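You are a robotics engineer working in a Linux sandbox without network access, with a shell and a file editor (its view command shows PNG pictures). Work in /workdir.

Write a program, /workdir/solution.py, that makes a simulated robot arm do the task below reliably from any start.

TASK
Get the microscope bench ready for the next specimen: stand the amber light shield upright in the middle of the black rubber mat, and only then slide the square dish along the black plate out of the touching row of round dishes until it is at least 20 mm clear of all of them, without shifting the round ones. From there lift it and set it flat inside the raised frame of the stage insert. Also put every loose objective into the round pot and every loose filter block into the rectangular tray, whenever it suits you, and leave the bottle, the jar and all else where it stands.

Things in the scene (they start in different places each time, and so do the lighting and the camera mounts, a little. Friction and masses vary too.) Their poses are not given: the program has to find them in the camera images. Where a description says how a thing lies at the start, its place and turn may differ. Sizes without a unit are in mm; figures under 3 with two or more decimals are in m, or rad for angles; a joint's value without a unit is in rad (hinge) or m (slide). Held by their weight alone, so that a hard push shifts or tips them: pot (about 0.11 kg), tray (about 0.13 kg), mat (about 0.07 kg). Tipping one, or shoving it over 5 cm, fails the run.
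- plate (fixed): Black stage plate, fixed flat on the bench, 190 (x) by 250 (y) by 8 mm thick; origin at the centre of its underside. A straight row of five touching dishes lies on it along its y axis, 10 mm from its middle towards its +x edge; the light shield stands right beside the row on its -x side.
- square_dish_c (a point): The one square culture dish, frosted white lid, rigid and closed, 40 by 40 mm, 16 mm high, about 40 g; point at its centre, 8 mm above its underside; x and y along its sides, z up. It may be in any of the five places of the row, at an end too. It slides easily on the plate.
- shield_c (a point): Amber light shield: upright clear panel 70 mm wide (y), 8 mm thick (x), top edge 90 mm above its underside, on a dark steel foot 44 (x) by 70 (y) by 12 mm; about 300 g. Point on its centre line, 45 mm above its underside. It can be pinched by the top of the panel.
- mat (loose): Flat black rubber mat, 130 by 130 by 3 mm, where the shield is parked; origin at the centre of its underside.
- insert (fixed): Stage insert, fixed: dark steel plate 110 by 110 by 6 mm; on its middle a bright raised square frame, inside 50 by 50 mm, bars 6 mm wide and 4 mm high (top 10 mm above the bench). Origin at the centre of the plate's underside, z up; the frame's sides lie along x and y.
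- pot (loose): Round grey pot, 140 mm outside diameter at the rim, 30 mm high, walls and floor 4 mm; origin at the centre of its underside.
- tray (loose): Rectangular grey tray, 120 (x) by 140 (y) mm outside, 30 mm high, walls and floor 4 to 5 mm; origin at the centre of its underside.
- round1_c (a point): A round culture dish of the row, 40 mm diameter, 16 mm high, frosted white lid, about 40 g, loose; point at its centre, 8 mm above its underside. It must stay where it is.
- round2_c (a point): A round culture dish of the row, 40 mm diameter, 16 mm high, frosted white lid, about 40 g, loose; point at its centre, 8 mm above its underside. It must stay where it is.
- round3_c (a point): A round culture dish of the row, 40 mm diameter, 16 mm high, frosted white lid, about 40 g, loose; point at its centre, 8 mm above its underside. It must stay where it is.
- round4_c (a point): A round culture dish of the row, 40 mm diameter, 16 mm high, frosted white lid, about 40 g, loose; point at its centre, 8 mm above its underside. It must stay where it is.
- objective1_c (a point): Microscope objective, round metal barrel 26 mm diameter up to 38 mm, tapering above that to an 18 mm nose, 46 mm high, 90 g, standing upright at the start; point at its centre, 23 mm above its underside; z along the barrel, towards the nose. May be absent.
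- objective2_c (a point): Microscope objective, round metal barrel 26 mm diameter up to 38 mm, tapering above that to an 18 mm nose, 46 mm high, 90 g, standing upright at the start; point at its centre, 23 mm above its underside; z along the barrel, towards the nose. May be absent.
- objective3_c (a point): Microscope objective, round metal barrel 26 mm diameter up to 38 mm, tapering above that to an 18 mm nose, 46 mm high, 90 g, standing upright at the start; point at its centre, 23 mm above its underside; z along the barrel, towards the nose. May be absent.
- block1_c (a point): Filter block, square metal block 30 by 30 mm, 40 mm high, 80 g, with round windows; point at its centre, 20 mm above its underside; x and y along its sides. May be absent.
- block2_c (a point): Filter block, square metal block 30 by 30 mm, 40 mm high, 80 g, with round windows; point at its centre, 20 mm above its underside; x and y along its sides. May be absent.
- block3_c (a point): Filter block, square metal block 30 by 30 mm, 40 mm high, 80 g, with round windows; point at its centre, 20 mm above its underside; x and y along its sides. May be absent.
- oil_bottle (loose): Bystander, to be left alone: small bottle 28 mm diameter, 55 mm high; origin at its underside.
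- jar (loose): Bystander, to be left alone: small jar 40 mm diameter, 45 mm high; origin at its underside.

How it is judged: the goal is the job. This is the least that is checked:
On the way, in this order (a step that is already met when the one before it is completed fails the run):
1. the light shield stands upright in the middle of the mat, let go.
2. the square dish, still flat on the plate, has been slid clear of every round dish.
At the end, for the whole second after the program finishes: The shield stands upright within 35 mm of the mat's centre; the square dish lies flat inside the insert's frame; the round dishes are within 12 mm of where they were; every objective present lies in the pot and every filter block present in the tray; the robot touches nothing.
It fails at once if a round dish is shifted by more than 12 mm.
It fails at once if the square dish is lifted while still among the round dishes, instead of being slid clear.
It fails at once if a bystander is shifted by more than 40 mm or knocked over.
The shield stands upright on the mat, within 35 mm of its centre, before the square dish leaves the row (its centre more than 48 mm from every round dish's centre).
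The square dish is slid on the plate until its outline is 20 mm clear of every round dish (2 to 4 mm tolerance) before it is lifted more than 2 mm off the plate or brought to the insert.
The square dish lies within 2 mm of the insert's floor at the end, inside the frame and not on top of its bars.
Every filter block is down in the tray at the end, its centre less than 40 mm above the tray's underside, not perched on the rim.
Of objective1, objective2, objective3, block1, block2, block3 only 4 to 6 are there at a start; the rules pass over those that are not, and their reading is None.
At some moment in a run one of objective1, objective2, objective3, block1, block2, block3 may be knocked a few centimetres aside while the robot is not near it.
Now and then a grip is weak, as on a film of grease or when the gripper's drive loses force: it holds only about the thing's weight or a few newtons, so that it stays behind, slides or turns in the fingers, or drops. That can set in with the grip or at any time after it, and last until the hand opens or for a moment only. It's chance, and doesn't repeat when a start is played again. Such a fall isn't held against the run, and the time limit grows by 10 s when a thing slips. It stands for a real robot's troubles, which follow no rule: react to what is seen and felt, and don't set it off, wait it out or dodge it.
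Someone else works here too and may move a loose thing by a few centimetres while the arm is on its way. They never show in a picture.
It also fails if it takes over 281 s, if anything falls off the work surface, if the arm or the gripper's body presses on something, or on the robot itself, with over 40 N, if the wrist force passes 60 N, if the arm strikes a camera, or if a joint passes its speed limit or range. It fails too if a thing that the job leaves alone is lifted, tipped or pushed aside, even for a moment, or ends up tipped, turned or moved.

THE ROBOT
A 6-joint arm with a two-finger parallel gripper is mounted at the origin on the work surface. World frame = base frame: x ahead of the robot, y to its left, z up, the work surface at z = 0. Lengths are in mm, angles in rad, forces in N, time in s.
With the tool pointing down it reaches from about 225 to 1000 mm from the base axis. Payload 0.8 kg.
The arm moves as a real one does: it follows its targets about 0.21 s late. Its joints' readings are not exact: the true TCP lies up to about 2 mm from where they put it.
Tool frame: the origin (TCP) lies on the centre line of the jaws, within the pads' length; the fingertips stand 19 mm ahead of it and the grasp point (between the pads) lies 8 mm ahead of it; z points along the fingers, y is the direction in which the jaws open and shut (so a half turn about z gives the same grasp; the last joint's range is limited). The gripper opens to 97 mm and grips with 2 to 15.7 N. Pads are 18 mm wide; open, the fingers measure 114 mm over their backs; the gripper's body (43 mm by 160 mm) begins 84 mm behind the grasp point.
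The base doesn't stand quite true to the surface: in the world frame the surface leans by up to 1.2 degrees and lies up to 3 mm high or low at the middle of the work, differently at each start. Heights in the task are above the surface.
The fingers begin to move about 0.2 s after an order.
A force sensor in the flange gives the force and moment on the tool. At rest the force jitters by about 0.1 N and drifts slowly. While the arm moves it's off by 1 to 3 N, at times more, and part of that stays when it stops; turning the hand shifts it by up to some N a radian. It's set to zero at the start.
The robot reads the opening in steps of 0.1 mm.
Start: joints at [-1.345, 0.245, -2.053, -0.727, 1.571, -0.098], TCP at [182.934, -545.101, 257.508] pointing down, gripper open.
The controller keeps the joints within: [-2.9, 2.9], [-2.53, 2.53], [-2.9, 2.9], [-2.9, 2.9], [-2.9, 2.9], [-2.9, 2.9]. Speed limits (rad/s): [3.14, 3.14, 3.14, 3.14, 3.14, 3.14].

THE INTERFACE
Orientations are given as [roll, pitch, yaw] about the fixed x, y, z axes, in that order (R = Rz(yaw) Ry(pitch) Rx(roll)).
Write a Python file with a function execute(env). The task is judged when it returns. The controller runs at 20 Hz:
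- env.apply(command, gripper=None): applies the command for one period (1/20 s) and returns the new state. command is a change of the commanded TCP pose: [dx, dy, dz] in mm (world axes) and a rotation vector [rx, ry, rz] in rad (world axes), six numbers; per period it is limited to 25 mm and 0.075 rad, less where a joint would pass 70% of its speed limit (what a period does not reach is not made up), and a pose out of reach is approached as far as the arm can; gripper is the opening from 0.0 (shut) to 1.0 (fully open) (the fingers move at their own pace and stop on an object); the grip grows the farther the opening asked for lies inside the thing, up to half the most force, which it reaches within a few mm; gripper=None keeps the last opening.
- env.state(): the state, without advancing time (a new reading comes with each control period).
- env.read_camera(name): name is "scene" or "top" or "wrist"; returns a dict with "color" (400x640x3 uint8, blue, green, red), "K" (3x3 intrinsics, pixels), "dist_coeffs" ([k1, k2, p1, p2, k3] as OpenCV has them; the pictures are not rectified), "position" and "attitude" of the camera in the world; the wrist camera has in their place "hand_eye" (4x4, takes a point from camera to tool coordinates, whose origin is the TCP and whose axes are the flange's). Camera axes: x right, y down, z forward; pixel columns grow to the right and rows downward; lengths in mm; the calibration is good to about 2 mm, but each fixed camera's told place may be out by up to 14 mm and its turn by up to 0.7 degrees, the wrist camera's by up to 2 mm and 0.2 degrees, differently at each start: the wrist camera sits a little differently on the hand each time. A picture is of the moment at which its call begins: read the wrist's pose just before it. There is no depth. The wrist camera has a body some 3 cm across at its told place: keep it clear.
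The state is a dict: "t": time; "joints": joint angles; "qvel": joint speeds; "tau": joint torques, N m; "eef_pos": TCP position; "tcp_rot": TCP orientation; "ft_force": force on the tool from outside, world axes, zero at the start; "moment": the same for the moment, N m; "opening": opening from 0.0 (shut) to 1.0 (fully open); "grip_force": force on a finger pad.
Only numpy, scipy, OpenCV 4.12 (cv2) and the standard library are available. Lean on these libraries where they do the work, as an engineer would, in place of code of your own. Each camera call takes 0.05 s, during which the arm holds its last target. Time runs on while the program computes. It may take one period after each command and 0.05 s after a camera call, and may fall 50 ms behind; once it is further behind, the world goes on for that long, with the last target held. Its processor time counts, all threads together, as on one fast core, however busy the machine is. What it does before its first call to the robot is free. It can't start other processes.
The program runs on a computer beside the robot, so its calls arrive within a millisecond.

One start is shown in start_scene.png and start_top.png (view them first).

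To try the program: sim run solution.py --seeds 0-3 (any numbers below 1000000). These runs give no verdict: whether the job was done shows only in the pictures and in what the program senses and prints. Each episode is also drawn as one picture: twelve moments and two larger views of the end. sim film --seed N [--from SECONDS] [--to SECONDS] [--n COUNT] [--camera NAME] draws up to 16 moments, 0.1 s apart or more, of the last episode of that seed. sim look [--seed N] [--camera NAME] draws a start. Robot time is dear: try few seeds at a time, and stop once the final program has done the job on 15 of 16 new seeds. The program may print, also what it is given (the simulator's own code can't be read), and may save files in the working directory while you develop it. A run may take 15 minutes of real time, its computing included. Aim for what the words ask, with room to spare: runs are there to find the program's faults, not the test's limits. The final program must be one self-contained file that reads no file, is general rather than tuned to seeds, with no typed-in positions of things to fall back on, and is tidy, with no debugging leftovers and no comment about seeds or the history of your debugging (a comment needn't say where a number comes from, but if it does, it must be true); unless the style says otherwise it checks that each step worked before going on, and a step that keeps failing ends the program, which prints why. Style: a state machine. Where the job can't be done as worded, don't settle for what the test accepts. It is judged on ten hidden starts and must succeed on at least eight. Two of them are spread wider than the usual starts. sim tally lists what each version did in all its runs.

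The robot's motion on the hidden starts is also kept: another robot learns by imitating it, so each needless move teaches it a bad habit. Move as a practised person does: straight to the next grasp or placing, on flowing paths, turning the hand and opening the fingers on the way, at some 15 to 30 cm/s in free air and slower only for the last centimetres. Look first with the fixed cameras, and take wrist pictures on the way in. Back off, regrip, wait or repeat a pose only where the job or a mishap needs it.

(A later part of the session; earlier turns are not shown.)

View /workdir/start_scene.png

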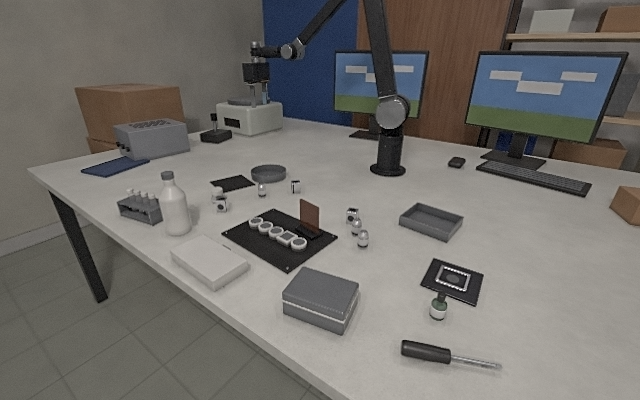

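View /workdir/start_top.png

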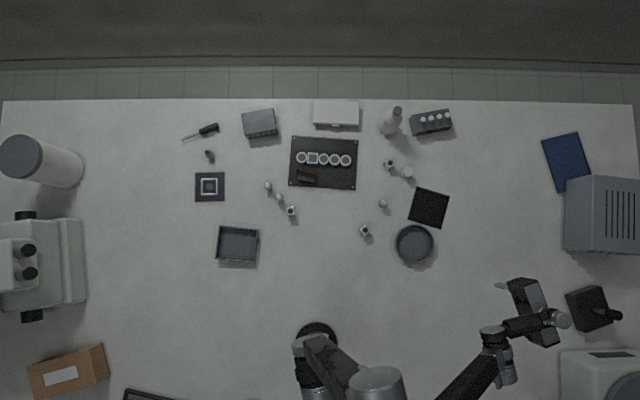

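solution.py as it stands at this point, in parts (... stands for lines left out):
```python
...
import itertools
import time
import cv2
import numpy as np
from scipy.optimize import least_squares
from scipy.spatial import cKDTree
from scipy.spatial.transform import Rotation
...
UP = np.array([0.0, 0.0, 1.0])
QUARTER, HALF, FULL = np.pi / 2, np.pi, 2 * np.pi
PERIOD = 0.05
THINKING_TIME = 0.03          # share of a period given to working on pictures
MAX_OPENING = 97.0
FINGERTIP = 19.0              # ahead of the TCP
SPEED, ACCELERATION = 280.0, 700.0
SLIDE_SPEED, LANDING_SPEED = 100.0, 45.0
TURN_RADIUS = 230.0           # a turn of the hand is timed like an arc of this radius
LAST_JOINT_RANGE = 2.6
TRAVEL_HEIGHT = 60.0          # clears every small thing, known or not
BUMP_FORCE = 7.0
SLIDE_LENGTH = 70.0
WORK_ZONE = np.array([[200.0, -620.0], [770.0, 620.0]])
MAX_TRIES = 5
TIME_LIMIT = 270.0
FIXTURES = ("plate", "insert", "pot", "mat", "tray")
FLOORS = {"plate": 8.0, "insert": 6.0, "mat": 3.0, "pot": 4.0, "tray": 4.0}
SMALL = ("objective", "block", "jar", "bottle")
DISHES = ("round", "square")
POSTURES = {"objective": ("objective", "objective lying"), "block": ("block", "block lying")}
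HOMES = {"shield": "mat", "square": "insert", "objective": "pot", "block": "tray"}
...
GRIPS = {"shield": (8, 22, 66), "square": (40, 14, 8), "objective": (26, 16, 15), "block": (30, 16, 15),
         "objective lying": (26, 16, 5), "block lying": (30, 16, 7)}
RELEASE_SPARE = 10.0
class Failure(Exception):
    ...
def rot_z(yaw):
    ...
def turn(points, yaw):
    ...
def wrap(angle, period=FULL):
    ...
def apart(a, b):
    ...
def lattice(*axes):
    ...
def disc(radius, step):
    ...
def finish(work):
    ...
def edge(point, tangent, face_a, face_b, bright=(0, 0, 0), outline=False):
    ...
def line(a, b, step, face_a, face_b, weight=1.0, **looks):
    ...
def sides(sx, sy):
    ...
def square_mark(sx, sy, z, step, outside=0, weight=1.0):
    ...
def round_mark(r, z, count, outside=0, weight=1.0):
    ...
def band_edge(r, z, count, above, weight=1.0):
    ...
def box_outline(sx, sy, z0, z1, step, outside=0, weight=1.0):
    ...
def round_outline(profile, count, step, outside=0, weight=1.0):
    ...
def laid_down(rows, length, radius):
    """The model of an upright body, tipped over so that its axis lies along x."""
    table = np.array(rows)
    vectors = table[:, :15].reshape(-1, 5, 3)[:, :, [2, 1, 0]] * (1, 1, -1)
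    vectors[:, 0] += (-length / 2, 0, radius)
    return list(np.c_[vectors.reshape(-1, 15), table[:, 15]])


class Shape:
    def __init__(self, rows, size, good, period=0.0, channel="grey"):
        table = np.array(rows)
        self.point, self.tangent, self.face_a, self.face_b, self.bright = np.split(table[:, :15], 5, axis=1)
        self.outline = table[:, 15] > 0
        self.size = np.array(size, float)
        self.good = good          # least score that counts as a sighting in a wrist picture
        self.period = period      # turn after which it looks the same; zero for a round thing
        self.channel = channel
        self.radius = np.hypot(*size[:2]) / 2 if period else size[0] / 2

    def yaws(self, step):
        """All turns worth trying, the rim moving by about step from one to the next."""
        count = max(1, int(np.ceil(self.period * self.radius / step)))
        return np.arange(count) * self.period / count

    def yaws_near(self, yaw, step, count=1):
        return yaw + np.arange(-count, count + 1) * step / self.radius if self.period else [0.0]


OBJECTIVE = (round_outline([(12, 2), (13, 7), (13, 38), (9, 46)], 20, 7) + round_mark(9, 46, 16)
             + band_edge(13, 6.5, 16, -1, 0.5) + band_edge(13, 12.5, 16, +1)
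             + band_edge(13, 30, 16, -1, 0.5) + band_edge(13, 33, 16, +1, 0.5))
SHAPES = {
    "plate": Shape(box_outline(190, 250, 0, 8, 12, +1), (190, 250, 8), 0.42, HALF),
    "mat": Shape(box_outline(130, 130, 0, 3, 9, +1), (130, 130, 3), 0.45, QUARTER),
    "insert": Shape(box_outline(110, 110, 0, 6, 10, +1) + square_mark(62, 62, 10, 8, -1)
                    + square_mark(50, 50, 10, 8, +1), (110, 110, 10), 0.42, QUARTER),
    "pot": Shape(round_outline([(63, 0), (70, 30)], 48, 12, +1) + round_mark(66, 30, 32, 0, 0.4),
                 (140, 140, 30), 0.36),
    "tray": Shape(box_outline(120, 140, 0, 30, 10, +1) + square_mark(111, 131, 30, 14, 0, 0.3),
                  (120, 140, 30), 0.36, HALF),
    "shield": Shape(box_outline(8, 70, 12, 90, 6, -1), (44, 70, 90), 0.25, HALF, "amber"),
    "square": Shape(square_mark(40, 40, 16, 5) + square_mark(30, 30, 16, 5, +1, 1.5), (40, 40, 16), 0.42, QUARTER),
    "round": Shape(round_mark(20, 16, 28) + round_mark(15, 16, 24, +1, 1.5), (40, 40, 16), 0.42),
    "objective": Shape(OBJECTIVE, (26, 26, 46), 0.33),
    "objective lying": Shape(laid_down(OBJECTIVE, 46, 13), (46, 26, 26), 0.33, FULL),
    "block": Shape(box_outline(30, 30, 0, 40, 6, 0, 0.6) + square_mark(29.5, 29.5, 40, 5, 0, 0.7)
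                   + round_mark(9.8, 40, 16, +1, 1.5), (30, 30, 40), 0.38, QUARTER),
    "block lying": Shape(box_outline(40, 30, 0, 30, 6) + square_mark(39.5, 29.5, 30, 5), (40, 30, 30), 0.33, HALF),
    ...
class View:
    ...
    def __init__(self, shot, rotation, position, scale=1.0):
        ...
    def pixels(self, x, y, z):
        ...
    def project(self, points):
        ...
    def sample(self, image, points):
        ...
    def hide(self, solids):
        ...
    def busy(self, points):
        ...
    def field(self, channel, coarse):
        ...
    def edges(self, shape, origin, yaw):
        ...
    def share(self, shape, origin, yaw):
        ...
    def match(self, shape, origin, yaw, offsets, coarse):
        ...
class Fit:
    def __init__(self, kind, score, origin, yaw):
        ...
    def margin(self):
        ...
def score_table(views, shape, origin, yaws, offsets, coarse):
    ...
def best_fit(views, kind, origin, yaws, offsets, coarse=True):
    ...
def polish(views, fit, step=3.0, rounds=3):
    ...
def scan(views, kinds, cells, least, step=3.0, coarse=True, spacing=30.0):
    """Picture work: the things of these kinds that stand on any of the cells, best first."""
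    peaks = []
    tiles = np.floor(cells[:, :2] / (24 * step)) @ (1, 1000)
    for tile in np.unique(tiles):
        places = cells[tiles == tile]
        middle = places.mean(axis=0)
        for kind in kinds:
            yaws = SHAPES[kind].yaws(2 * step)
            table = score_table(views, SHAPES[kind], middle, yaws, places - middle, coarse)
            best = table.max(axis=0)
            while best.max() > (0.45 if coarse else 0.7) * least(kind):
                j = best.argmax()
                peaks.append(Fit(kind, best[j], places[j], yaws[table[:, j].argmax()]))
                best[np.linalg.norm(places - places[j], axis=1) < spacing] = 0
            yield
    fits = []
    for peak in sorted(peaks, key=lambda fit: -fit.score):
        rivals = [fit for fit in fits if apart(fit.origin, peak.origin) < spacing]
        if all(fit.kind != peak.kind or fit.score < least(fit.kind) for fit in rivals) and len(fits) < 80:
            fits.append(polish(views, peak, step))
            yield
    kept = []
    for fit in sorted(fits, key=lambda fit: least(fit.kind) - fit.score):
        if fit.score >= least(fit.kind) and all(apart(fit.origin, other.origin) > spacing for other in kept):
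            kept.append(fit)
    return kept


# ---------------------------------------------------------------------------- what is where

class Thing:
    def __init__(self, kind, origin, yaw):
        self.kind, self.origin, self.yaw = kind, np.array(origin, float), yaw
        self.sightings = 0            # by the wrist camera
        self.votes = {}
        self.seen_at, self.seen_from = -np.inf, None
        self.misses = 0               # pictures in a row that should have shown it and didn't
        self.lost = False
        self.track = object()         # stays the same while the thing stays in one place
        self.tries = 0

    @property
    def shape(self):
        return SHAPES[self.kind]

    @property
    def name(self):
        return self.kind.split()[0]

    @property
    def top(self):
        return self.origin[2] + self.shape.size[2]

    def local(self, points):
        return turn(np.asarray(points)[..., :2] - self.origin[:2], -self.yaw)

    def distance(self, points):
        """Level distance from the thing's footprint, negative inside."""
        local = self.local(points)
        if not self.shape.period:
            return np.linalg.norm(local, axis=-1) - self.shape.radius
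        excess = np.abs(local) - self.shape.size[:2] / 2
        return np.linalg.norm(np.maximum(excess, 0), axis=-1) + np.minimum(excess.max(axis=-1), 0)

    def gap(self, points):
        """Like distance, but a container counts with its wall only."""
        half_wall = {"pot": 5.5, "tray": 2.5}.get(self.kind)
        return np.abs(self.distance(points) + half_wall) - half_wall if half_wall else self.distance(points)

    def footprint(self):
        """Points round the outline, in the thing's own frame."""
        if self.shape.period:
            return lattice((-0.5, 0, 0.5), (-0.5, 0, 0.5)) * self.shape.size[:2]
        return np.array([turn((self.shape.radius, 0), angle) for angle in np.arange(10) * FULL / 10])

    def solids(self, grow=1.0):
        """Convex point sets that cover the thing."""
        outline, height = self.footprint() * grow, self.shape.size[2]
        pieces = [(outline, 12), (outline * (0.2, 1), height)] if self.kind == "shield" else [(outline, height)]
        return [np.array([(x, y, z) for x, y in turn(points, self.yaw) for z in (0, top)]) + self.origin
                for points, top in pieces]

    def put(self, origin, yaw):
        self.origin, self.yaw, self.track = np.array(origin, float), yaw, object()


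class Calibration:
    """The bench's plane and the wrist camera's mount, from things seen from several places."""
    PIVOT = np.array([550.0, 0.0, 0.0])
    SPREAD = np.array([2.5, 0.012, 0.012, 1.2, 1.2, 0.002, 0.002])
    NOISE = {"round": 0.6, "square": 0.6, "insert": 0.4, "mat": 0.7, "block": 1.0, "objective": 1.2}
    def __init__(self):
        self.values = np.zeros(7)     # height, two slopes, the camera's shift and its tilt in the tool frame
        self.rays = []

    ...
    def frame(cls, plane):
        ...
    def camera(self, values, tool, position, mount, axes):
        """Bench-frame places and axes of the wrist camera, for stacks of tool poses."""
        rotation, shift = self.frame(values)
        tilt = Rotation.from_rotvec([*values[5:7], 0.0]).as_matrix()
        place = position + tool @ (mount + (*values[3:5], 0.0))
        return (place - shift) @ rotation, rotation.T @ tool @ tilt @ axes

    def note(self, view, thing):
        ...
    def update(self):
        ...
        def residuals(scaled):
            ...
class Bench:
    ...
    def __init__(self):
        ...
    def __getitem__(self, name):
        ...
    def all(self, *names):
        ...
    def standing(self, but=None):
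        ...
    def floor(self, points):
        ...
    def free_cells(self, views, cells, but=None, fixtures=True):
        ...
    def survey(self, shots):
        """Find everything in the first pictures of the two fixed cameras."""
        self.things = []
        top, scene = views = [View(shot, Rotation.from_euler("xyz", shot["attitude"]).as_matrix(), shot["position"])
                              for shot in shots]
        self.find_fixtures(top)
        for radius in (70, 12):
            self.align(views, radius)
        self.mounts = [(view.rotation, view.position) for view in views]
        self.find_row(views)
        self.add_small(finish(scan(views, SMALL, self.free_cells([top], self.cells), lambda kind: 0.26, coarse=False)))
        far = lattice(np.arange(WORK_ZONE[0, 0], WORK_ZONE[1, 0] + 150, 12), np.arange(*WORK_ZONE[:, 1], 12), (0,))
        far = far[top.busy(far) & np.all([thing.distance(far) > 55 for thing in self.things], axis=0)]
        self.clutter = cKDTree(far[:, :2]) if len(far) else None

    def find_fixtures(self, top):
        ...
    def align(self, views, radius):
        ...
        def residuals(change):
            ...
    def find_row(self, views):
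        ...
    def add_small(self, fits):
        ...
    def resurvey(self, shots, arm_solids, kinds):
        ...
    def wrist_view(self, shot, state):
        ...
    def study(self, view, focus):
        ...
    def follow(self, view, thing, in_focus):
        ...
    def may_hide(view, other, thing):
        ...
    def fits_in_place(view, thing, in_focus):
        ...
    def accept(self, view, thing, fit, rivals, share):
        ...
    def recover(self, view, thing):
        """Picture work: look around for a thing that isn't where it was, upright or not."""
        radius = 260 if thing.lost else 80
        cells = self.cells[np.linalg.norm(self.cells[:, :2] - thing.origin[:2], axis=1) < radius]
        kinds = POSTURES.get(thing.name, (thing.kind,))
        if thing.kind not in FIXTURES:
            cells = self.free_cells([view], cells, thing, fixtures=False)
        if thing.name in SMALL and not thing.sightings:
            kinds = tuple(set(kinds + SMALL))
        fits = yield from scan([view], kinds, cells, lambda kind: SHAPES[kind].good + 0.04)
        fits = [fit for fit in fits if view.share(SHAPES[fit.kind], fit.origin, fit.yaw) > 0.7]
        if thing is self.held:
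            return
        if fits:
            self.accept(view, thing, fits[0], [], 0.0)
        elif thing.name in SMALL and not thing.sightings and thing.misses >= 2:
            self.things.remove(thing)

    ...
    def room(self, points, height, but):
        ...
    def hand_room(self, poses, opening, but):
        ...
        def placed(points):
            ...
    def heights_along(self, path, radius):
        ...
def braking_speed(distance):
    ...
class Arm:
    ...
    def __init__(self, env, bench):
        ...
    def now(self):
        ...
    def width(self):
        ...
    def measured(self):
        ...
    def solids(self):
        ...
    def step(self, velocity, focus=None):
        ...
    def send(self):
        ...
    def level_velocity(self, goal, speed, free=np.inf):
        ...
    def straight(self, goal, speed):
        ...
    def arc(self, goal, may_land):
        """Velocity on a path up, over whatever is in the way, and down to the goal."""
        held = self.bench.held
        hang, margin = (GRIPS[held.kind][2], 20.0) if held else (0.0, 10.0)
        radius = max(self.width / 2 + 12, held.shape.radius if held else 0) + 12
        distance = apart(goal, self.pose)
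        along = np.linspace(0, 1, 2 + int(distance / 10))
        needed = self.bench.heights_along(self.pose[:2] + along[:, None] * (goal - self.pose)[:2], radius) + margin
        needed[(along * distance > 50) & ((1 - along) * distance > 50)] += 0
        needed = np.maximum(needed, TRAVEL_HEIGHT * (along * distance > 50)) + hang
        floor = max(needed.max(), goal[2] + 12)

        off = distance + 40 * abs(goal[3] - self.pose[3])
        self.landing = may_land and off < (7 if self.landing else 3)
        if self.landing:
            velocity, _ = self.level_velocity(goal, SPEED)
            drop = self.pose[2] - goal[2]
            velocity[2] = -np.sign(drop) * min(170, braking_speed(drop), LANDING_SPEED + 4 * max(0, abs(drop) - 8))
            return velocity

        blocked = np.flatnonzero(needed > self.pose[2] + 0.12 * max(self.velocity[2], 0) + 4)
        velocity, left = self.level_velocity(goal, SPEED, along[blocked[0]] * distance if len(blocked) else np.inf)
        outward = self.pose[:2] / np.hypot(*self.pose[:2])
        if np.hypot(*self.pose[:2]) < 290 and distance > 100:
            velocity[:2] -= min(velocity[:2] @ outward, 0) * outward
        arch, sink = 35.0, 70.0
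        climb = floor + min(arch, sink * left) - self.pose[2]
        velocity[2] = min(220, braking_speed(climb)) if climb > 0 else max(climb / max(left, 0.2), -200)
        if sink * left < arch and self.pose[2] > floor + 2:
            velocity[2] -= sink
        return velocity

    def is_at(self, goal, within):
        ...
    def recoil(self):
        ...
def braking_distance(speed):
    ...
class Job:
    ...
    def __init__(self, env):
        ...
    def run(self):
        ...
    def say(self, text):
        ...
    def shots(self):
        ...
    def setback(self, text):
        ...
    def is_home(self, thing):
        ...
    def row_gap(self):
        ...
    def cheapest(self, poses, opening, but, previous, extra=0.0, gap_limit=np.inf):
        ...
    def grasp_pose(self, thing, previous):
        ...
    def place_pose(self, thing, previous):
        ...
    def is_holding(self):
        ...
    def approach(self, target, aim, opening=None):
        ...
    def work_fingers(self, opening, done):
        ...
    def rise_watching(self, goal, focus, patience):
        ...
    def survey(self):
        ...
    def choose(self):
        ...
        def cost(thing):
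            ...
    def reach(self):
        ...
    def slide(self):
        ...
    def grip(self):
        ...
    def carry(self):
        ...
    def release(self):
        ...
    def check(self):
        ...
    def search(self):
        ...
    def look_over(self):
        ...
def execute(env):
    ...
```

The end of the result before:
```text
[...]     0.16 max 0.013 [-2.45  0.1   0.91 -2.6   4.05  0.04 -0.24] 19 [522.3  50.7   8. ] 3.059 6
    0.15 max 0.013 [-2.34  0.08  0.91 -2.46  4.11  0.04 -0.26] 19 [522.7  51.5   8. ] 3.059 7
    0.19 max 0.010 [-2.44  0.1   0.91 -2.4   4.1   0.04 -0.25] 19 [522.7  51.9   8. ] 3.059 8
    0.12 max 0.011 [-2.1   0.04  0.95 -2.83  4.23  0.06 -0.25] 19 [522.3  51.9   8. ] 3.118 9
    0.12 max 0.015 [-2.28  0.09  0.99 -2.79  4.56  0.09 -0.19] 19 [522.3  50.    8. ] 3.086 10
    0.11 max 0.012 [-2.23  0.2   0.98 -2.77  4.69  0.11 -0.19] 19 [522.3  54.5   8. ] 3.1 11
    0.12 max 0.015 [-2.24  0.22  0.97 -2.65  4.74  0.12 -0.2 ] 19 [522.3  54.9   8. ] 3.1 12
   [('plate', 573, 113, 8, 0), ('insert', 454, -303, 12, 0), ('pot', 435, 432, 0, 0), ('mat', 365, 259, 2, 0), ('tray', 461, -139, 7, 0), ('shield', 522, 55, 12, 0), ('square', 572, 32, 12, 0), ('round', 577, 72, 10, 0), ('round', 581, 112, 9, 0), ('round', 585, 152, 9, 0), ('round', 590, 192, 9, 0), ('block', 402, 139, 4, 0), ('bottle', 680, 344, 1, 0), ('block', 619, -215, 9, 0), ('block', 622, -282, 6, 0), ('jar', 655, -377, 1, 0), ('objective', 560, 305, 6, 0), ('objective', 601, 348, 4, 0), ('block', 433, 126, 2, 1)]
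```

```bash
cd /workdir; cat > t8.py <<'E'
import pickle,time,sys
from solution import *
np.set_printoptions(suppress=True,linewidth=200)
for i in range(6):
    d=pickle.load(open(f'd/p{i}.pkl','rb')); b=Bench(); b.survey([d['top'],d['scene']])
    T=np.array([s['t'] for _,s in d['log']]);P=np.array([s['eef_pos'] for _,s in d['log']]);Y=np.array([s['tcp_rot'][2] for _,s in d['log']])
    V=[];W=[];K=[]
    for k,(s,c) in enumerate(d['w']):
        finish(b.study(b.wrist_view(c,s),[b['shield']]))
        j=np.argmin(abs(T-s['t'])); j=max(j,1)
        n=len(b.calibration.rays)-len(V); V+=[(P[j]-P[j-1])/(T[j]-T[j-1])]*n; W+=[(Y[j]-Y[j-1])/(T[j]-T[j-1])]*n;K+=[k]*n
    V=np.array(V);W=np.array(W);K=np.array(K);cal=b.calibration
    tracks,*columns=zip(*cal.rays); tool,tcp,mount,ray,height,noise=map(np.array,columns)
    nb={};group=np.array([nb.setdefault(t,len(nb)) for t in tracks]); H=c['hand_eye'][:3,:3]
    for S in ([2.5,.012,.012,1.2,1.2,.002,.002,.03,1e-6,1e-6],[5,.02,.02,5,5,.02,.02,.03,1e-6,.01],[5,.02,.02,5,5,.02,.02,.03,.02,.01]):
      S=np.array(S)
      def res(x):
        v=x*S; r=H@((H.T@ray)*np.array([1+v[8],1+v[8],1])[:,None]); r=rot_z(v[9])@r
        tl=Rotation.from_rotvec(np.outer(-W*v[7],UP)).as_matrix()@tool
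        place,di=cal.camera(v[:7],tl,tcp-V*v[7],mount[-1],r)
        hits=place[:,:2]+di[:,:2,0]*((height-place[:,2])/di[:,2,0])[:,None]
        means=np.stack([np.bincount(group,a) for a in hits.T],-1)/np.bincount(group)[:,None]
        return np.r_[((hits-means[group])/noise[:,None]).ravel(),x]
      r=least_squares(res,np.zeros(10),loss='soft_l1');print(i,(r.x*S*[1,57,57,1,1,57,57,1000,100,57]).round(2),round(r.cost,1),len(V))
E
OMP_NUM_THREADS=1 python3 t8.py
```

```text
0 [ 2.75  0.01  0.69 -0.49  3.08 -0.03 -0.12 -0.29  0.   -0.  ] 8.2 93
0 [ 2.89 -0.04  0.7  -0.42  1.65 -0.02 -0.14 -0.07  0.   -0.15] 5.0 93
0 [ 3.4  -0.13  0.7   0.4   1.87 -0.02 -0.17 -0.09  0.29 -0.14] 4.8 93
1 [-1.36 -0.81 -0.05 -0.51  5.1   0.06 -0.09 -0.54  0.   -0.  ] 9.7 84
1 [-1.3  -0.88 -0.01  0.12  1.61  0.09 -0.13 -0.04  0.   -0.36] 4.5 84
1 [-1.   -0.91 -0.01  0.29  1.68  0.09 -0.14 -0.03  0.13 -0.36] 4.5 84
2 [-0.96  1.07  0.33 -1.41  3.73  0.01 -0.16 -0.53  0.   -0.  ] 11.5 92
2 [-0.79  1.1   0.33 -1.48  0.96  0.03 -0.16 -0.11  0.   -0.28] 6.5 92
2 [-0.08  0.96  0.33 -0.3   1.24  0.03 -0.2  -0.14  0.42 -0.27] 6.0 92
3 [-1.41  0.37  0.73 -0.37  4.8   0.14 -0.12  3.27  0.   -0.  ] 10.6 78
3 [-1.58  0.27  0.8   0.78  0.73  0.18 -0.16  3.8   0.   -0.44] 4.5 78
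3 [-1.3   0.22  0.78  1.34  0.84  0.18 -0.18  3.77  0.17 -0.43] 4.5 78
4 [-0.25 -0.53 -0.16 -0.88  3.49  0.08 -0.09 -0.38  0.   -0.  ] 7.3 79
4 [-0.09 -0.6  -0.18 -0.7   1.44  0.11 -0.12  0.02  0.   -0.22] 3.8 79
4 [ 0.17 -0.63 -0.18 -0.39  1.52  0.11 -0.14 -0.01  0.12 -0.22] 3.7 79
5 [-2.32  0.21  0.94 -2.38  4.59  0.09 -0.22 -0.65  0.   -0.  ] 12.8 84
5 [-2.07  0.17  0.97 -2.47  1.92  0.13 -0.22 -0.09 -0.   -0.28] 5.8 84
5 [-2.13  0.18  0.97 -2.57  1.9   0.13 -0.22 -0.09 -0.04 -0.28] 5.8 84
```

```bash
cd /workdir; python3 - <<'E'
s=open('solution.py').read()
s=s.replace("1.2, 1.2, 0.002, 0.002])","1.5, 1.5, 0.003, 0.003, 0.005])").replace("np.zeros(7) ","np.zeros(8) ").replace("Rotation.from_rotvec([*values[5:7], 0.0])","Rotation.from_rotvec(values[5:])")
s=s.replace("kinds = tuple(set(kinds + SMALL))","kinds = SMALL").replace("(40, 30, 30), 0.33","(40, 30, 30), 0.42")
s=s.replace("lambda kind: 0.26, coarse=False)))","lambda kind: 0.25,\n                                   coarse=False, spacing=42.0)))")
s=s.replace("        needed[(along * distance > 50) & ((1 - along) * distance > 50)] += 0\n","")
open('solution.py','w').write(s)
E
cat > hook.py <<'E'

import pickle, os
def execute(env):
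    rec={'st':[],'w':[],'fixed':[],'ev':[]}
    job=Job(env); arm=job.arm; bench=job.bench
    class E:
        def state(s): return env.state()
        def apply(s,c,g):
            st=env.apply(c,g); rec['st'].append((st,arm.pose.copy(),arm.sent[0].copy(),g,arm.landing)); return st
        def read_camera(s,n):
            c=env.read_camera(n)
            if n=='wrist': rec['w'].append([arm.state,c,bench.calibration.values.copy(),snap()])
            else: rec['fixed'].append(c)
            return c
    def snap(): return [(t.kind,t.origin.copy(),t.yaw,t.sightings,t.misses,t.lost,t is bench.held) for t in bench.things]
    job.env=arm.env=E()
    try:
        state=job.survey
        while state:
            rec['ev'].append((arm.now,state.__name__,job.thing and job.thing.kind,arm.measured().round(1),round(arm.width,1)))
            if 'TRICK' in globals(): TRICK(job,state)
            state=state()
    except Failure as f: print('stopped',f)
    finally:
        print('cal',(bench.calibration.values*[1,57,57,1,1,57,57,57]).round(2))
        print([(t.kind,t.sightings) for t in bench.things if t.kind in SMALL or 'lying' in t.kind])
        rec['end']=snap()
        rec['last']=[env.read_camera(n) for n in('top','scene')]
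        os.makedirs('r',exist_ok=True); k=len(os.listdir('r')); pickle.dump(rec,open('r/%d.pkl'%k,'wb')); print('rec',k)
E
cat > go.sh <<'E'
cat solution.py hook.py $2 > dev.py; sim run dev.py --seeds $1
E
sh go.sh 0
```

```text
seed 0: stopped at 55.38 s: the program stopped with an error, or used up its computing time (55.38 s, 1.27 s of it while the program computed)
  peaks (forces smoothed over 0.04 s; joint_speed as a share of its limit): {'wrist_N': 13.99, 'joint_speed': 0.43}; upsets: ['objective2 knocked at 49.5 s']
  printed:
    Traceback (most recent call last):
      File "/workdir/dev.py", line 1244, in execute
        os.makedirs('r',exist_ok=True); k=len(os.listdir('r')); pickle.dump(rec,open('r/%d.pkl'%k,'wb')); print('rec',k)
                                                                ~~~~~~~~~~~^^^^^^^^^^^^^^^^^^^^^^^^^^^^^
    OSError: [Errno 27] File too large
       1.4 s  found block, block, bottle, block, jar, objective, objective, objective
       8.8 s  shield: placed (mat)
      15.7 s  square: placed (insert)
      20.6 s  objective: placed (pot)
      27.7 s  block: placed (tray)
      32.4 s  block: placed (tray)
      40.7 s  block: placed (tray)
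      47.6 s  objective: placed (pot)
      54.5 s  objective: placed (pot)
      55.3 s  done
    cal [ 2.06  0.12  0.65  1.1   0.52 -0.09 -0.07 -0.26]
    [('block', 20), ('block', 24), ('bottle', 17), ('block', 16), ('jar', 9), ('objective', 19), ('objective', 17), ('objective', 13)]
seed 0 drawn, picture: /workdir/pics/film_8_0.png
1 run
```

View /workdir/pics/film_8_0.png

```bash
cd /workdir; ls -la r; wc -l solution.py
```

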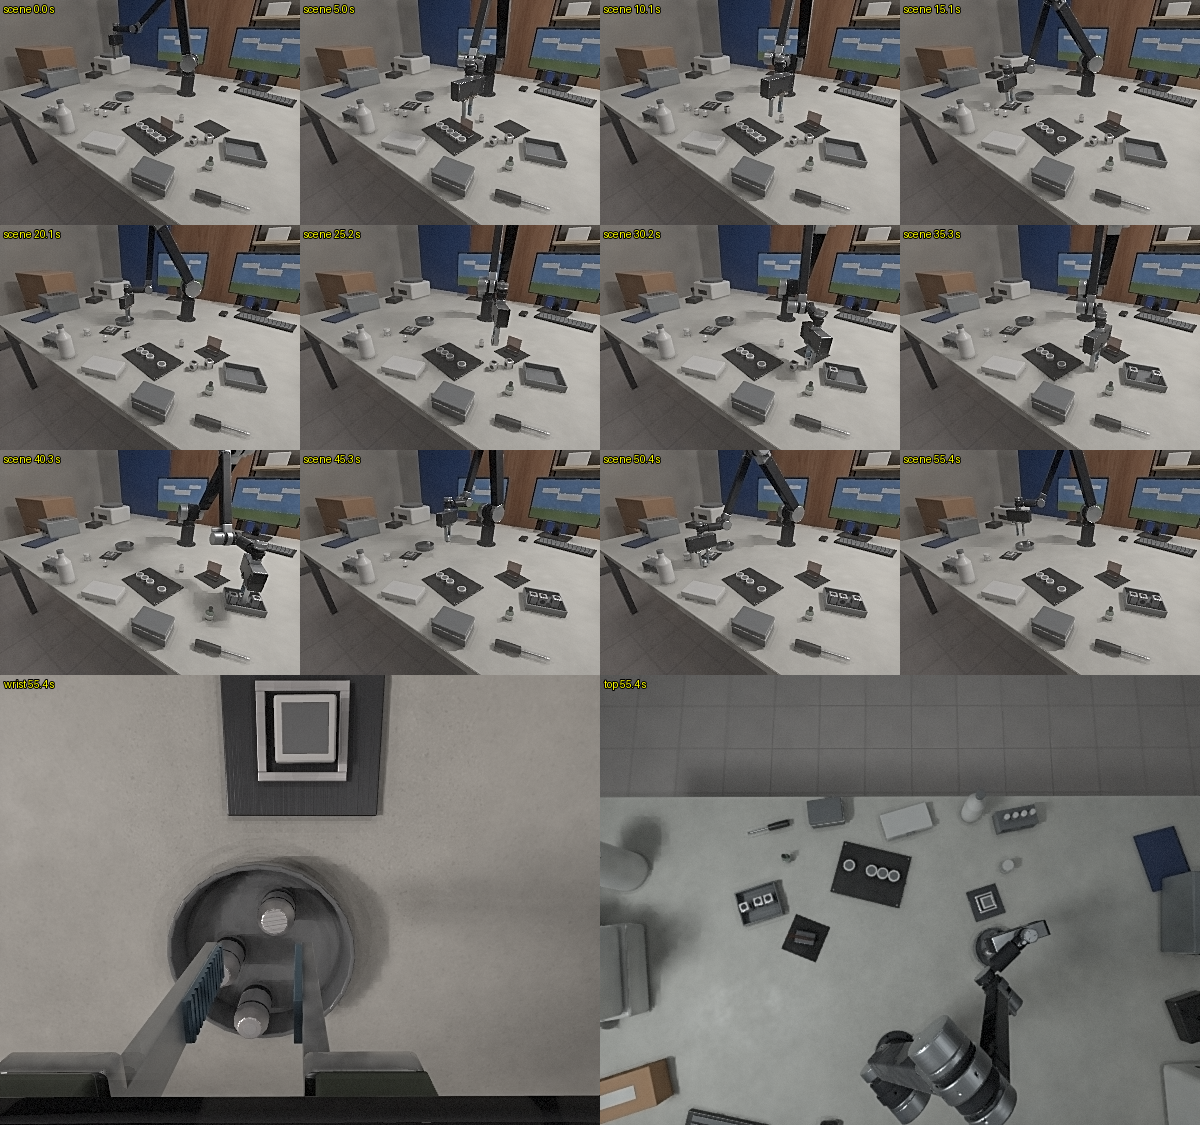

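```text
total 65544
drwxr-xr-x 2 agent agent     4096 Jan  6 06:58 .
drwxr-xr-x 5 agent agent     4096 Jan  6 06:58 ..
-rw-r--r-- 1 agent agent 67108864 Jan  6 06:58 0.pkl
1215 solution.py
```

```bash
cd /workdir; rm r/*; sed -i "s|        os.makedirs|        for w in rec['w']: w[1]=dict(w[1],color=cv2.imencode('.jpg',w[1]['color'],[1,98])[1])\n        os.makedirs|" hook.py
cat > pl.py <<'E'
import pickle,sys,cv2,numpy as np
r=pickle.load(open('r/%s.pkl'%sys.argv[1],'rb')); t0,t1=(float(sys.argv[2]),float(sys.argv[3])) if len(sys.argv)>2 else (0,r['st'][-1][0]['t'])
S=[x for x in r['st'] if t0<=x[0]['t']<=t1]
T=np.array([x[0]['t'] for x in S]);P=np.array([x[0]['eef_pos'] for x in S]);C=np.array([x[1] for x in S]);F=np.array([x[0]['ft_force'] for x in S])
V=np.gradient(P,T,axis=0)
rows=[('z cmd(b), meas',[C[:,2],P[:,2]-19],0,200),('speed xy, |z|',[np.hypot(V[:,0],V[:,1]),abs(V[:,2])],0,350),('yaw, j6',[C[:,3],[x[0]['joints'][5] for x in S]],-3.2,3.2),('Fz',[F[:,2]],-10,15),('open, grip*5',[[x[0]['opening']*97 for x in S],[x[0]['grip_force']*5 for x in S]],0,100)]
W=1900;im=np.full((220*len(rows),W,3),255,np.uint8);X=lambda t:((np.array(t)-t0)/(t1-t0)*(W-1)).astype(int)
for e in r['ev']:
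    x=int(X(e[0]));cv2.line(im,(x,0),(x,2000),(200,200,200));cv2.putText(im,e[1][:3],(x,25+12*(hash(e[1])%4)),0,.4,(0,0,0))
for w in r['w']: cv2.circle(im,(int(X(w[0]['t'])),215),2,(0,150,0),-1)
for t in range(int(t0),int(t1)+1,2): cv2.putText(im,str(t),(int(X(t)),im.shape[0]-2),0,.4,(0,0,0))
for i,(n,L,a,b) in enumerate(rows):
    cv2.putText(im,'%s [%g,%g]'%(n,a,b),(0,i*220+12),0,.45,(0,0,0));cv2.line(im,(0,i*220+219),(W,i*220+219),(0,0,0))
    for y,c in zip(L,((255,0,0),(0,0,255))): cv2.polylines(im,[np.c_[X(T),(i*220+219-(np.clip(y,a,b)-a)/(b-a)*219).astype(int)]],0,c,1,cv2.LINE_AA)
cv2.imwrite('a.png',im)
for e in r['ev']:
    if t0<=e[0]<=t1: print('%.2f'%e[0],*e[1:])
E
sh go.sh 1-4; python3 pl.py 0 0 30
```

View /workdir/a.png

```text
seed 1: ran (44.32 s, 1.77 s of it while the program computed)
  peaks (forces smoothed over 0.04 s; joint_speed as a share of its limit): {'wrist_N': 16.37, 'joint_speed': 0.26}
  printed:
       1.4 s  found block, block, bottle, objective, objective, jar
       8.1 s  shield: placed (mat)
      14.9 s  square: placed (insert)
      20.4 s  objective: placed (pot)
      27.2 s  block: placed (tray)
      34.6 s  objective: placed (pot)
      41.6 s  block: placed (tray)
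      42.4 s  done
    cal [-1.53 -0.7  -0.05  0.89  2.55 -0.02 -0.12 -0.23]
    [('block', 11), ('block', 16), ('bottle', 15), ('objective', 16), ('objective', 9), ('jar', 1)]
    rec 0
seed 2: ran (53.95 s, 1.4 s of it while the program computed)
  peaks (forces smoothed over 0.04 s; joint_speed as a share of its limit): {'wrist_N': 13.36, 'joint_speed': 0.57}; upsets: ['mat was moved 19 mm at 7.5 s']
  printed:
       1.4 s  found block, block, block, objective, jar, bottle, objective
       9.2 s  shield: placed (mat)
      16.2 s  square: placed (insert)
      22.3 s  objective: placed (pot)
      28.3 s  block: placed (tray)
      34.4 s  objective: placed (pot)
      40.2 s  objective: placed (pot)
      46.2 s  block: placed (tray)
      51.7 s  block: placed (tray)
      52.5 s  done
    cal [-2.23  0.07  0.68  0.99  0.82  0.06  0.1  -0.24]
    [('block', 29), ('block', 21), ('block', 23), ('objective', 12), ('jar', 4), ('bottle', 4), ('objective', 18), ('objective', 12)]
    rec 3
seed 3: ran (54.71 s, 1.56 s of it while the program computed)
  peaks (forces smoothed over 0.04 s; joint_speed as a share of its limit): {'wrist_N': 8.4, 'joint_speed': 0.31}; upsets: ['mat was moved 25 mm at 4.2 s', 'block3 knocked at 34.5 s']
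  printed:
       1.6 s  found bottle, block, block, block, objective, jar, objective, objective
       8.7 s  shield: placed (mat)
      15.2 s  square: placed (insert)
      19.6 s  block: placed (tray)
      25.5 s  objective: placed (pot)
      31.7 s  block: placed (tray)
      37.9 s  objective: placed (pot)
      44.6 s  block: placed (tray)
      52.4 s  objective: placed (pot)
      53.2 s  done
    cal [-1.79  1.29  0.35  0.23  0.56 -0.14 -0.12 -0.28]
    [('bottle', 7), ('block', 16), ('block', 14), ('block', 16), ('objective', 7), ('jar', 0), ('objective', 25), ('objective', 12)]
    rec 2
seed 4: ran (51.4 s, 1.85 s of it while the program computed)
  peaks (forces smoothed over 0.04 s; joint_speed as a share of its limit): {'wrist_N': 8.64, 'joint_speed': 0.38}
  printed:
       1.5 s  found block, bottle, block, block, jar, objective, objective
       9.1 s  shield: placed (mat)
      16.2 s  square: placed (insert)
      21.2 s  block: placed (tray)
      26.3 s  objective: placed (pot)
      31.5 s  block: placed (tray)
      39.6 s  block: placed (tray)
      48.7 s  objective: placed (pot)
      49.5 s  done
    cal [-0.3  -0.57 -0.19 -0.04  0.81 -0.09 -0.11 -0.19]
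    [('block', 11), ('bottle', 11), ('block', 15), ('block', 31), ('jar', 5), ('objective', 25), ('objective', 12)]
    rec 1
seed 1 drawn, picture: /workdir/pics/film_12_1.png
seed 2 drawn, picture: /workdir/pics/film_12_2.png
seed 3 drawn, picture: /workdir/pics/film_12_3.png
seed 4 drawn, picture: /workdir/pics/film_12_4.png
4 run
0.00 survey None [ 182.8 -544.7  237.7   -1.2] 97.0
1.42 choose None [ 182.8 -544.7  237.7   -1.2] 97.0
1.42 reach shield [ 182.8 -544.7  237.7   -1.2] 97.0
4.82 grip shield [561.1 -81.9  76.   -1.2] 30.0
5.27 carry shield [559.9 -81.7  74.8  -1.2] 8.0
7.72 release shield [ 336.1 -330.3   73.8   -1.2] 8.1
8.02 check shield [ 334.5 -329.8   72.1   -1.2] 15.6
8.07 choose shield [ 334.2 -329.8   72.3   -1.2] 17.1
8.07 reach square [ 334.2 -329.8   72.3   -1.2] 17.1
10.67 slide square [611.  -61.6  18.   -1.4] 54.0
11.57 grip square [550.7 -75.2  16.6  -1.4] 44.0
11.97 carry square [543.4 -76.9  16.8  -1.4] 40.1
14.52 release square [382.2 224.5  16.2  -1.6] 40.1
14.82 check square [381.8 225.   15.1  -1.6] 47.6
14.87 choose square [381.7 225.   15.   -1.6] 49.1
14.87 reach objective [381.7 225.   15.   -1.6] 49.1
16.62 grip objective [494.1 171.7  17.1  -1.6] 42.0
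17.07 carry objective [494.6 171.6  16.   -1.6] 25.7
20.02 release objective [524.4 460.4  21.2  -1. ] 25.7
20.32 check objective [525.2 461.2  20.6  -1. ] 33.4
20.37 choose objective [525.2 461.2  20.7  -1. ] 35.1
20.37 reach block [525.2 461.2  20.7  -1. ] 35.1
22.52 grip block [526.9 244.3  17.1  -0.7] 45.9
22.92 carry block [526.9 244.   16.   -0.7] 30.1
26.82 release block [ 427.7 -472.7   21.3   -1.5] 30.1
27.12 check block [ 428.2 -473.5   20.4   -1.5] 37.6
27.17 choose block [ 428.2 -473.4   20.1   -1.5] 39.1
27.17 reach objective [ 428.2 -473.4   20.1   -1.5] 39.1
29.97 grip objective [440.8 -84.3  16.9  -1.5] 42.0
```

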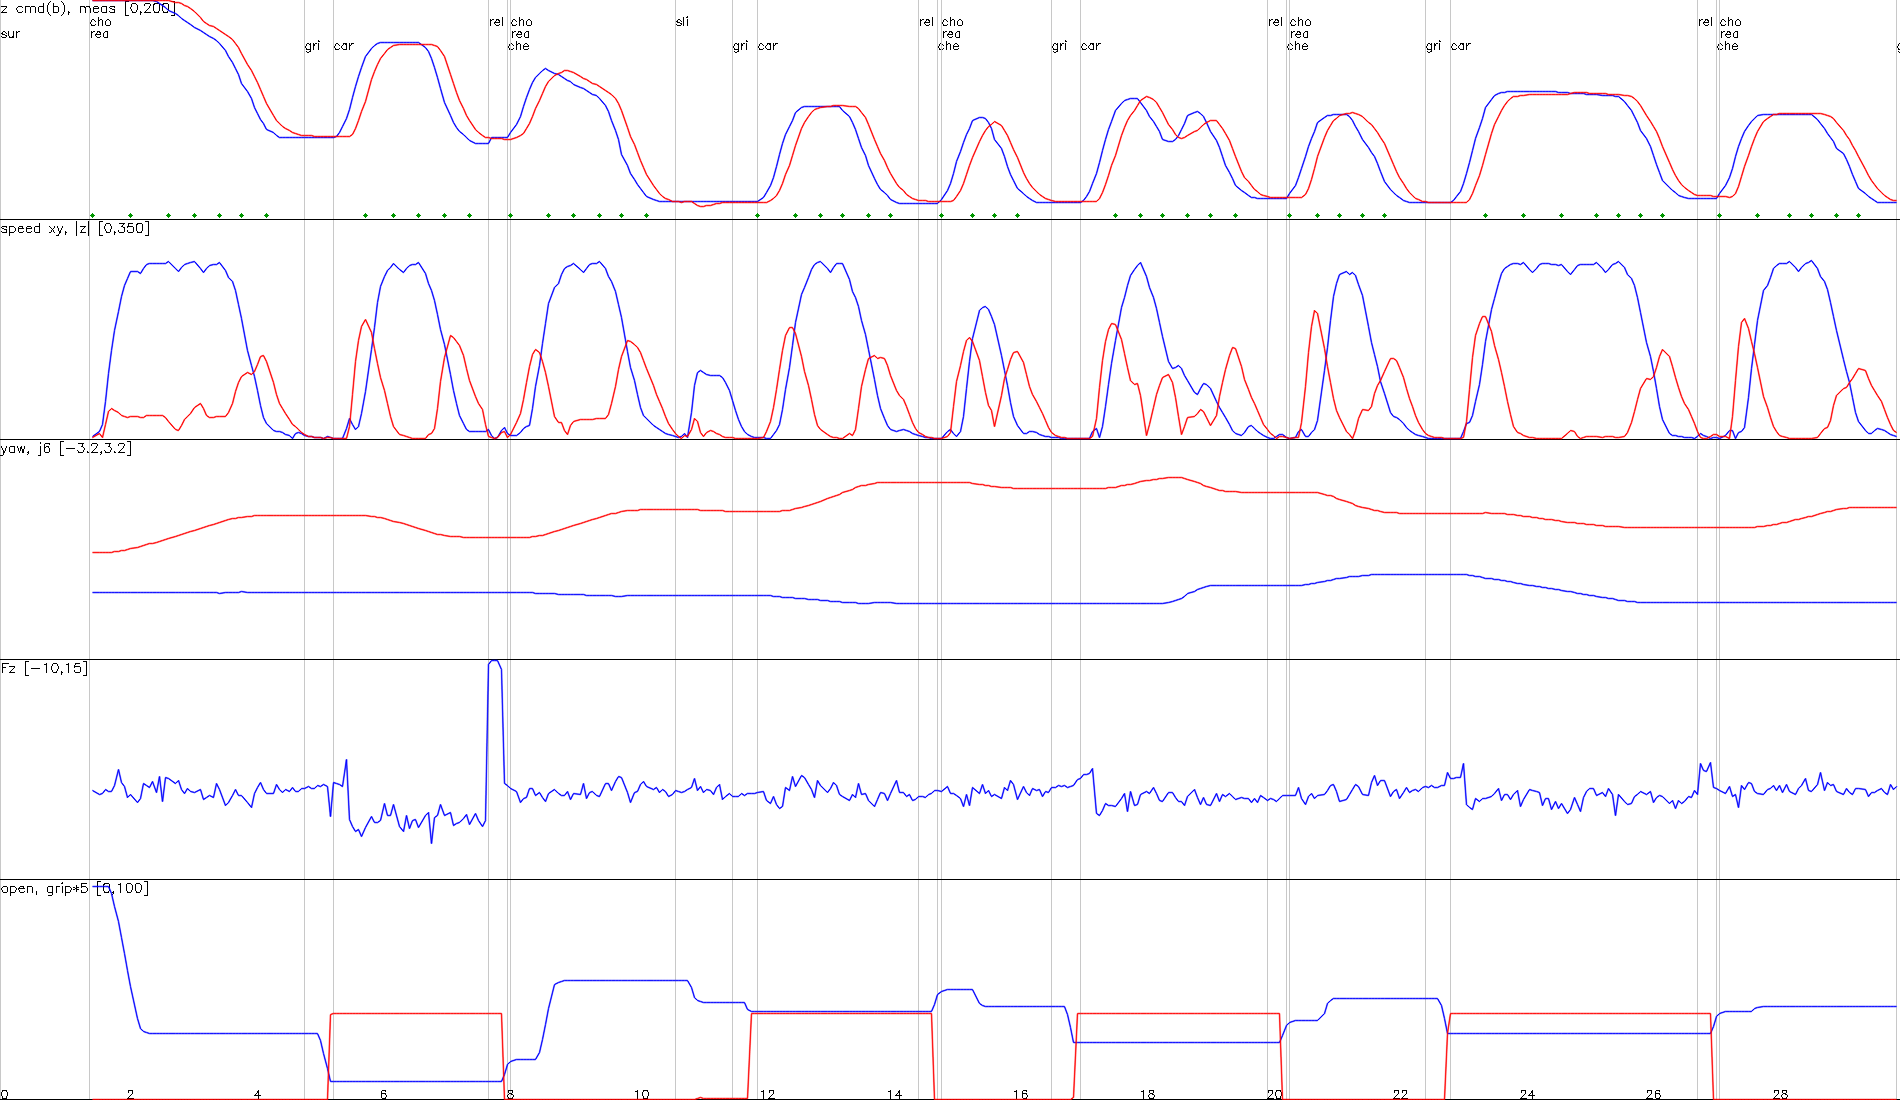

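```bash
cd /workdir; sed -i "s|        rec\['end'\]=snap()|        rec['end']=snap(); nb={}; rec['rays']=[(nb.setdefault(r[0],len(nb)),)+r[1:] for r in bench.calibration.rays]\n        if 'AFTER' in globals(): AFTER(job,rec)|" hook.py
cat > touch.py <<'E'

def AFTER(job,rec):
    arm,b=job.arm,job.bench; rec['touch']=[]; arm.opening=20
    for w in ((350,-300),(350,300),(650,250),(650,-250)):
        c=b.cells[np.all([t.distance(b.cells)>35 for t in b.things],axis=0)]
        p=c[np.linalg.norm(c[:,:2]-w,axis=1).argmin()]
        g=np.array([p[0],p[1],12,np.arctan2(p[1],p[0])])
        while not arm.is_at(g,1.5): arm.step(arm.arc(g,True))
        for _ in range(4): arm.step(np.zeros(4))
        f0=arm.state['ft_force'][2]
        while arm.state['ft_force'][2]-f0<3: arm.step(np.array([0,0,-8.,0]))
        print('touch',arm.measured().round(1),arm.state['eef_pos'].round(1)); rec['touch'].append(arm.state['eef_pos'].copy()); arm.recoil()
E
rm r/*; sh go.sh 1-3 touch.py | grep -v placed
```

```text
seed 1: ran (83.26 s, 1.66 s of it while the program computed)
  peaks (forces smoothed over 0.04 s; joint_speed as a share of its limit): {'wrist_N': 19.7, 'joint_speed': 0.26}; upsets: ['block1 knocked at 45.9 s']
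  printed:
       1.2 s  found block, block, bottle, objective, objective, jar
      42.8 s  block: not reached
      55.1 s  block: dropped
      62.8 s  done
    cal [-1.91 -0.84 -0.05  0.74  2.3  -0.1  -0.07 -0.23]
    [('block', 11), ('block', 20), ('bottle', 15), ('objective', 15), ('objective', 9), ('jar', 2)]
    touch [ 418.5 -280.8    1.7   -0.6] [ 418.8 -280.8   21. ]
    touch [350.1 315.6   1.7   0.7] [350.4 315.6  21.5]
    touch [6.501e+02 2.495e+02 9.000e-01 4.000e-01] [650.4 249.5  16.3]
    touch [ 6.501e+02 -2.514e+02  1.000e+00 -4.000e-01] [ 650.4 -251.4   16.9]
    rec 0
seed 2: ran (75.68 s, 1.27 s of it while the program computed)
  peaks (forces smoothed over 0.04 s; joint_speed as a share of its limit): {'wrist_N': 24.93, 'joint_speed': 0.52}; upsets: ['mat was moved 19 mm at 7.4 s', 'block3 knocked at 61.2 s']
  printed:
       1.3 s  found block, block, block, objective, jar, bottle, objective
      54.5 s  done
    cal [-2.28  0.08  0.68  1.    0.68  0.05  0.08 -0.29]
    [('block', 26), ('block', 19), ('block', 23), ('objective', 12), ('jar', 4), ('bottle', 4), ('objective', 19), ('objective', 13)]
    touch [ 365.  -380.8    1.    -0.8] [ 365.  -381.    12.9]
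    touch [329.1 237.5   2.2   0.6] [329.1 237.2  21.5]
    touch [6.501e+02 2.525e+02 2.600e+00 4.000e-01] [650.1 252.2  22.5]
    touch [ 6.529e+02 -2.305e+02  1.700e+00 -3.000e-01] [ 652.8 -230.7   15.8]
    rec 1
seed 3: stopped at 270.05 s: the program stopped with an error, or used up its computing time (270.05 s, 1.35 s of it while the program computed)
  peaks (forces smoothed over 0.04 s; joint_speed as a share of its limit): {'wrist_N': 13.58, 'joint_speed': 0.45}; upsets: ['mat was moved 25 mm at 4.1 s']
  printed:
    Traceback (most recent call last):
      File "/workdir/dev.py", line 1243, in execute
        if 'AFTER' in globals(): AFTER(job,rec)
                                 ~~~~~^^^^^^^^^
      File "/workdir/dev.py", line 1254, in AFTER
        while not arm.is_at(g,1.5): arm.step(arm.arc(g,True))
                                    ~~~~~~~~^^^^^^^^^^^^^^^^^
      File "/workdir/dev.py", line 817, in step
        self.send()
        ~~~~~~~~~^^
      File "/workdir/dev.py", line 842, in send
        raise Failure("time is up")
    program.Failure: time is up
       1.4 s  found bottle, block, block, block, objective, jar, objective, objective
       6.5 s  shield: dropped
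      17.4 s  square: touched
      20.4 s  square: not seen
      23.4 s  square: not seen
      26.4 s  square: not seen
      29.4 s  square: not seen
    stopped the square keeps failing (not seen)
    cal [-1.98  1.06  0.46  0.21  0.27 -0.14 -0.11 -0.25]
    [('bottle', 0), ('block', 5), ('block', 2), ('block', 5), ('objective', 4), ('jar', 0), ('objective', 13), ('objective', 11)]
seed 1 drawn, picture: /workdir/pics/film_15_1.png
seed 2 drawn, picture: /workdir/pics/film_15_2.png
seed 3 drawn, picture: /workdir/pics/film_15_3.png
3 run
```

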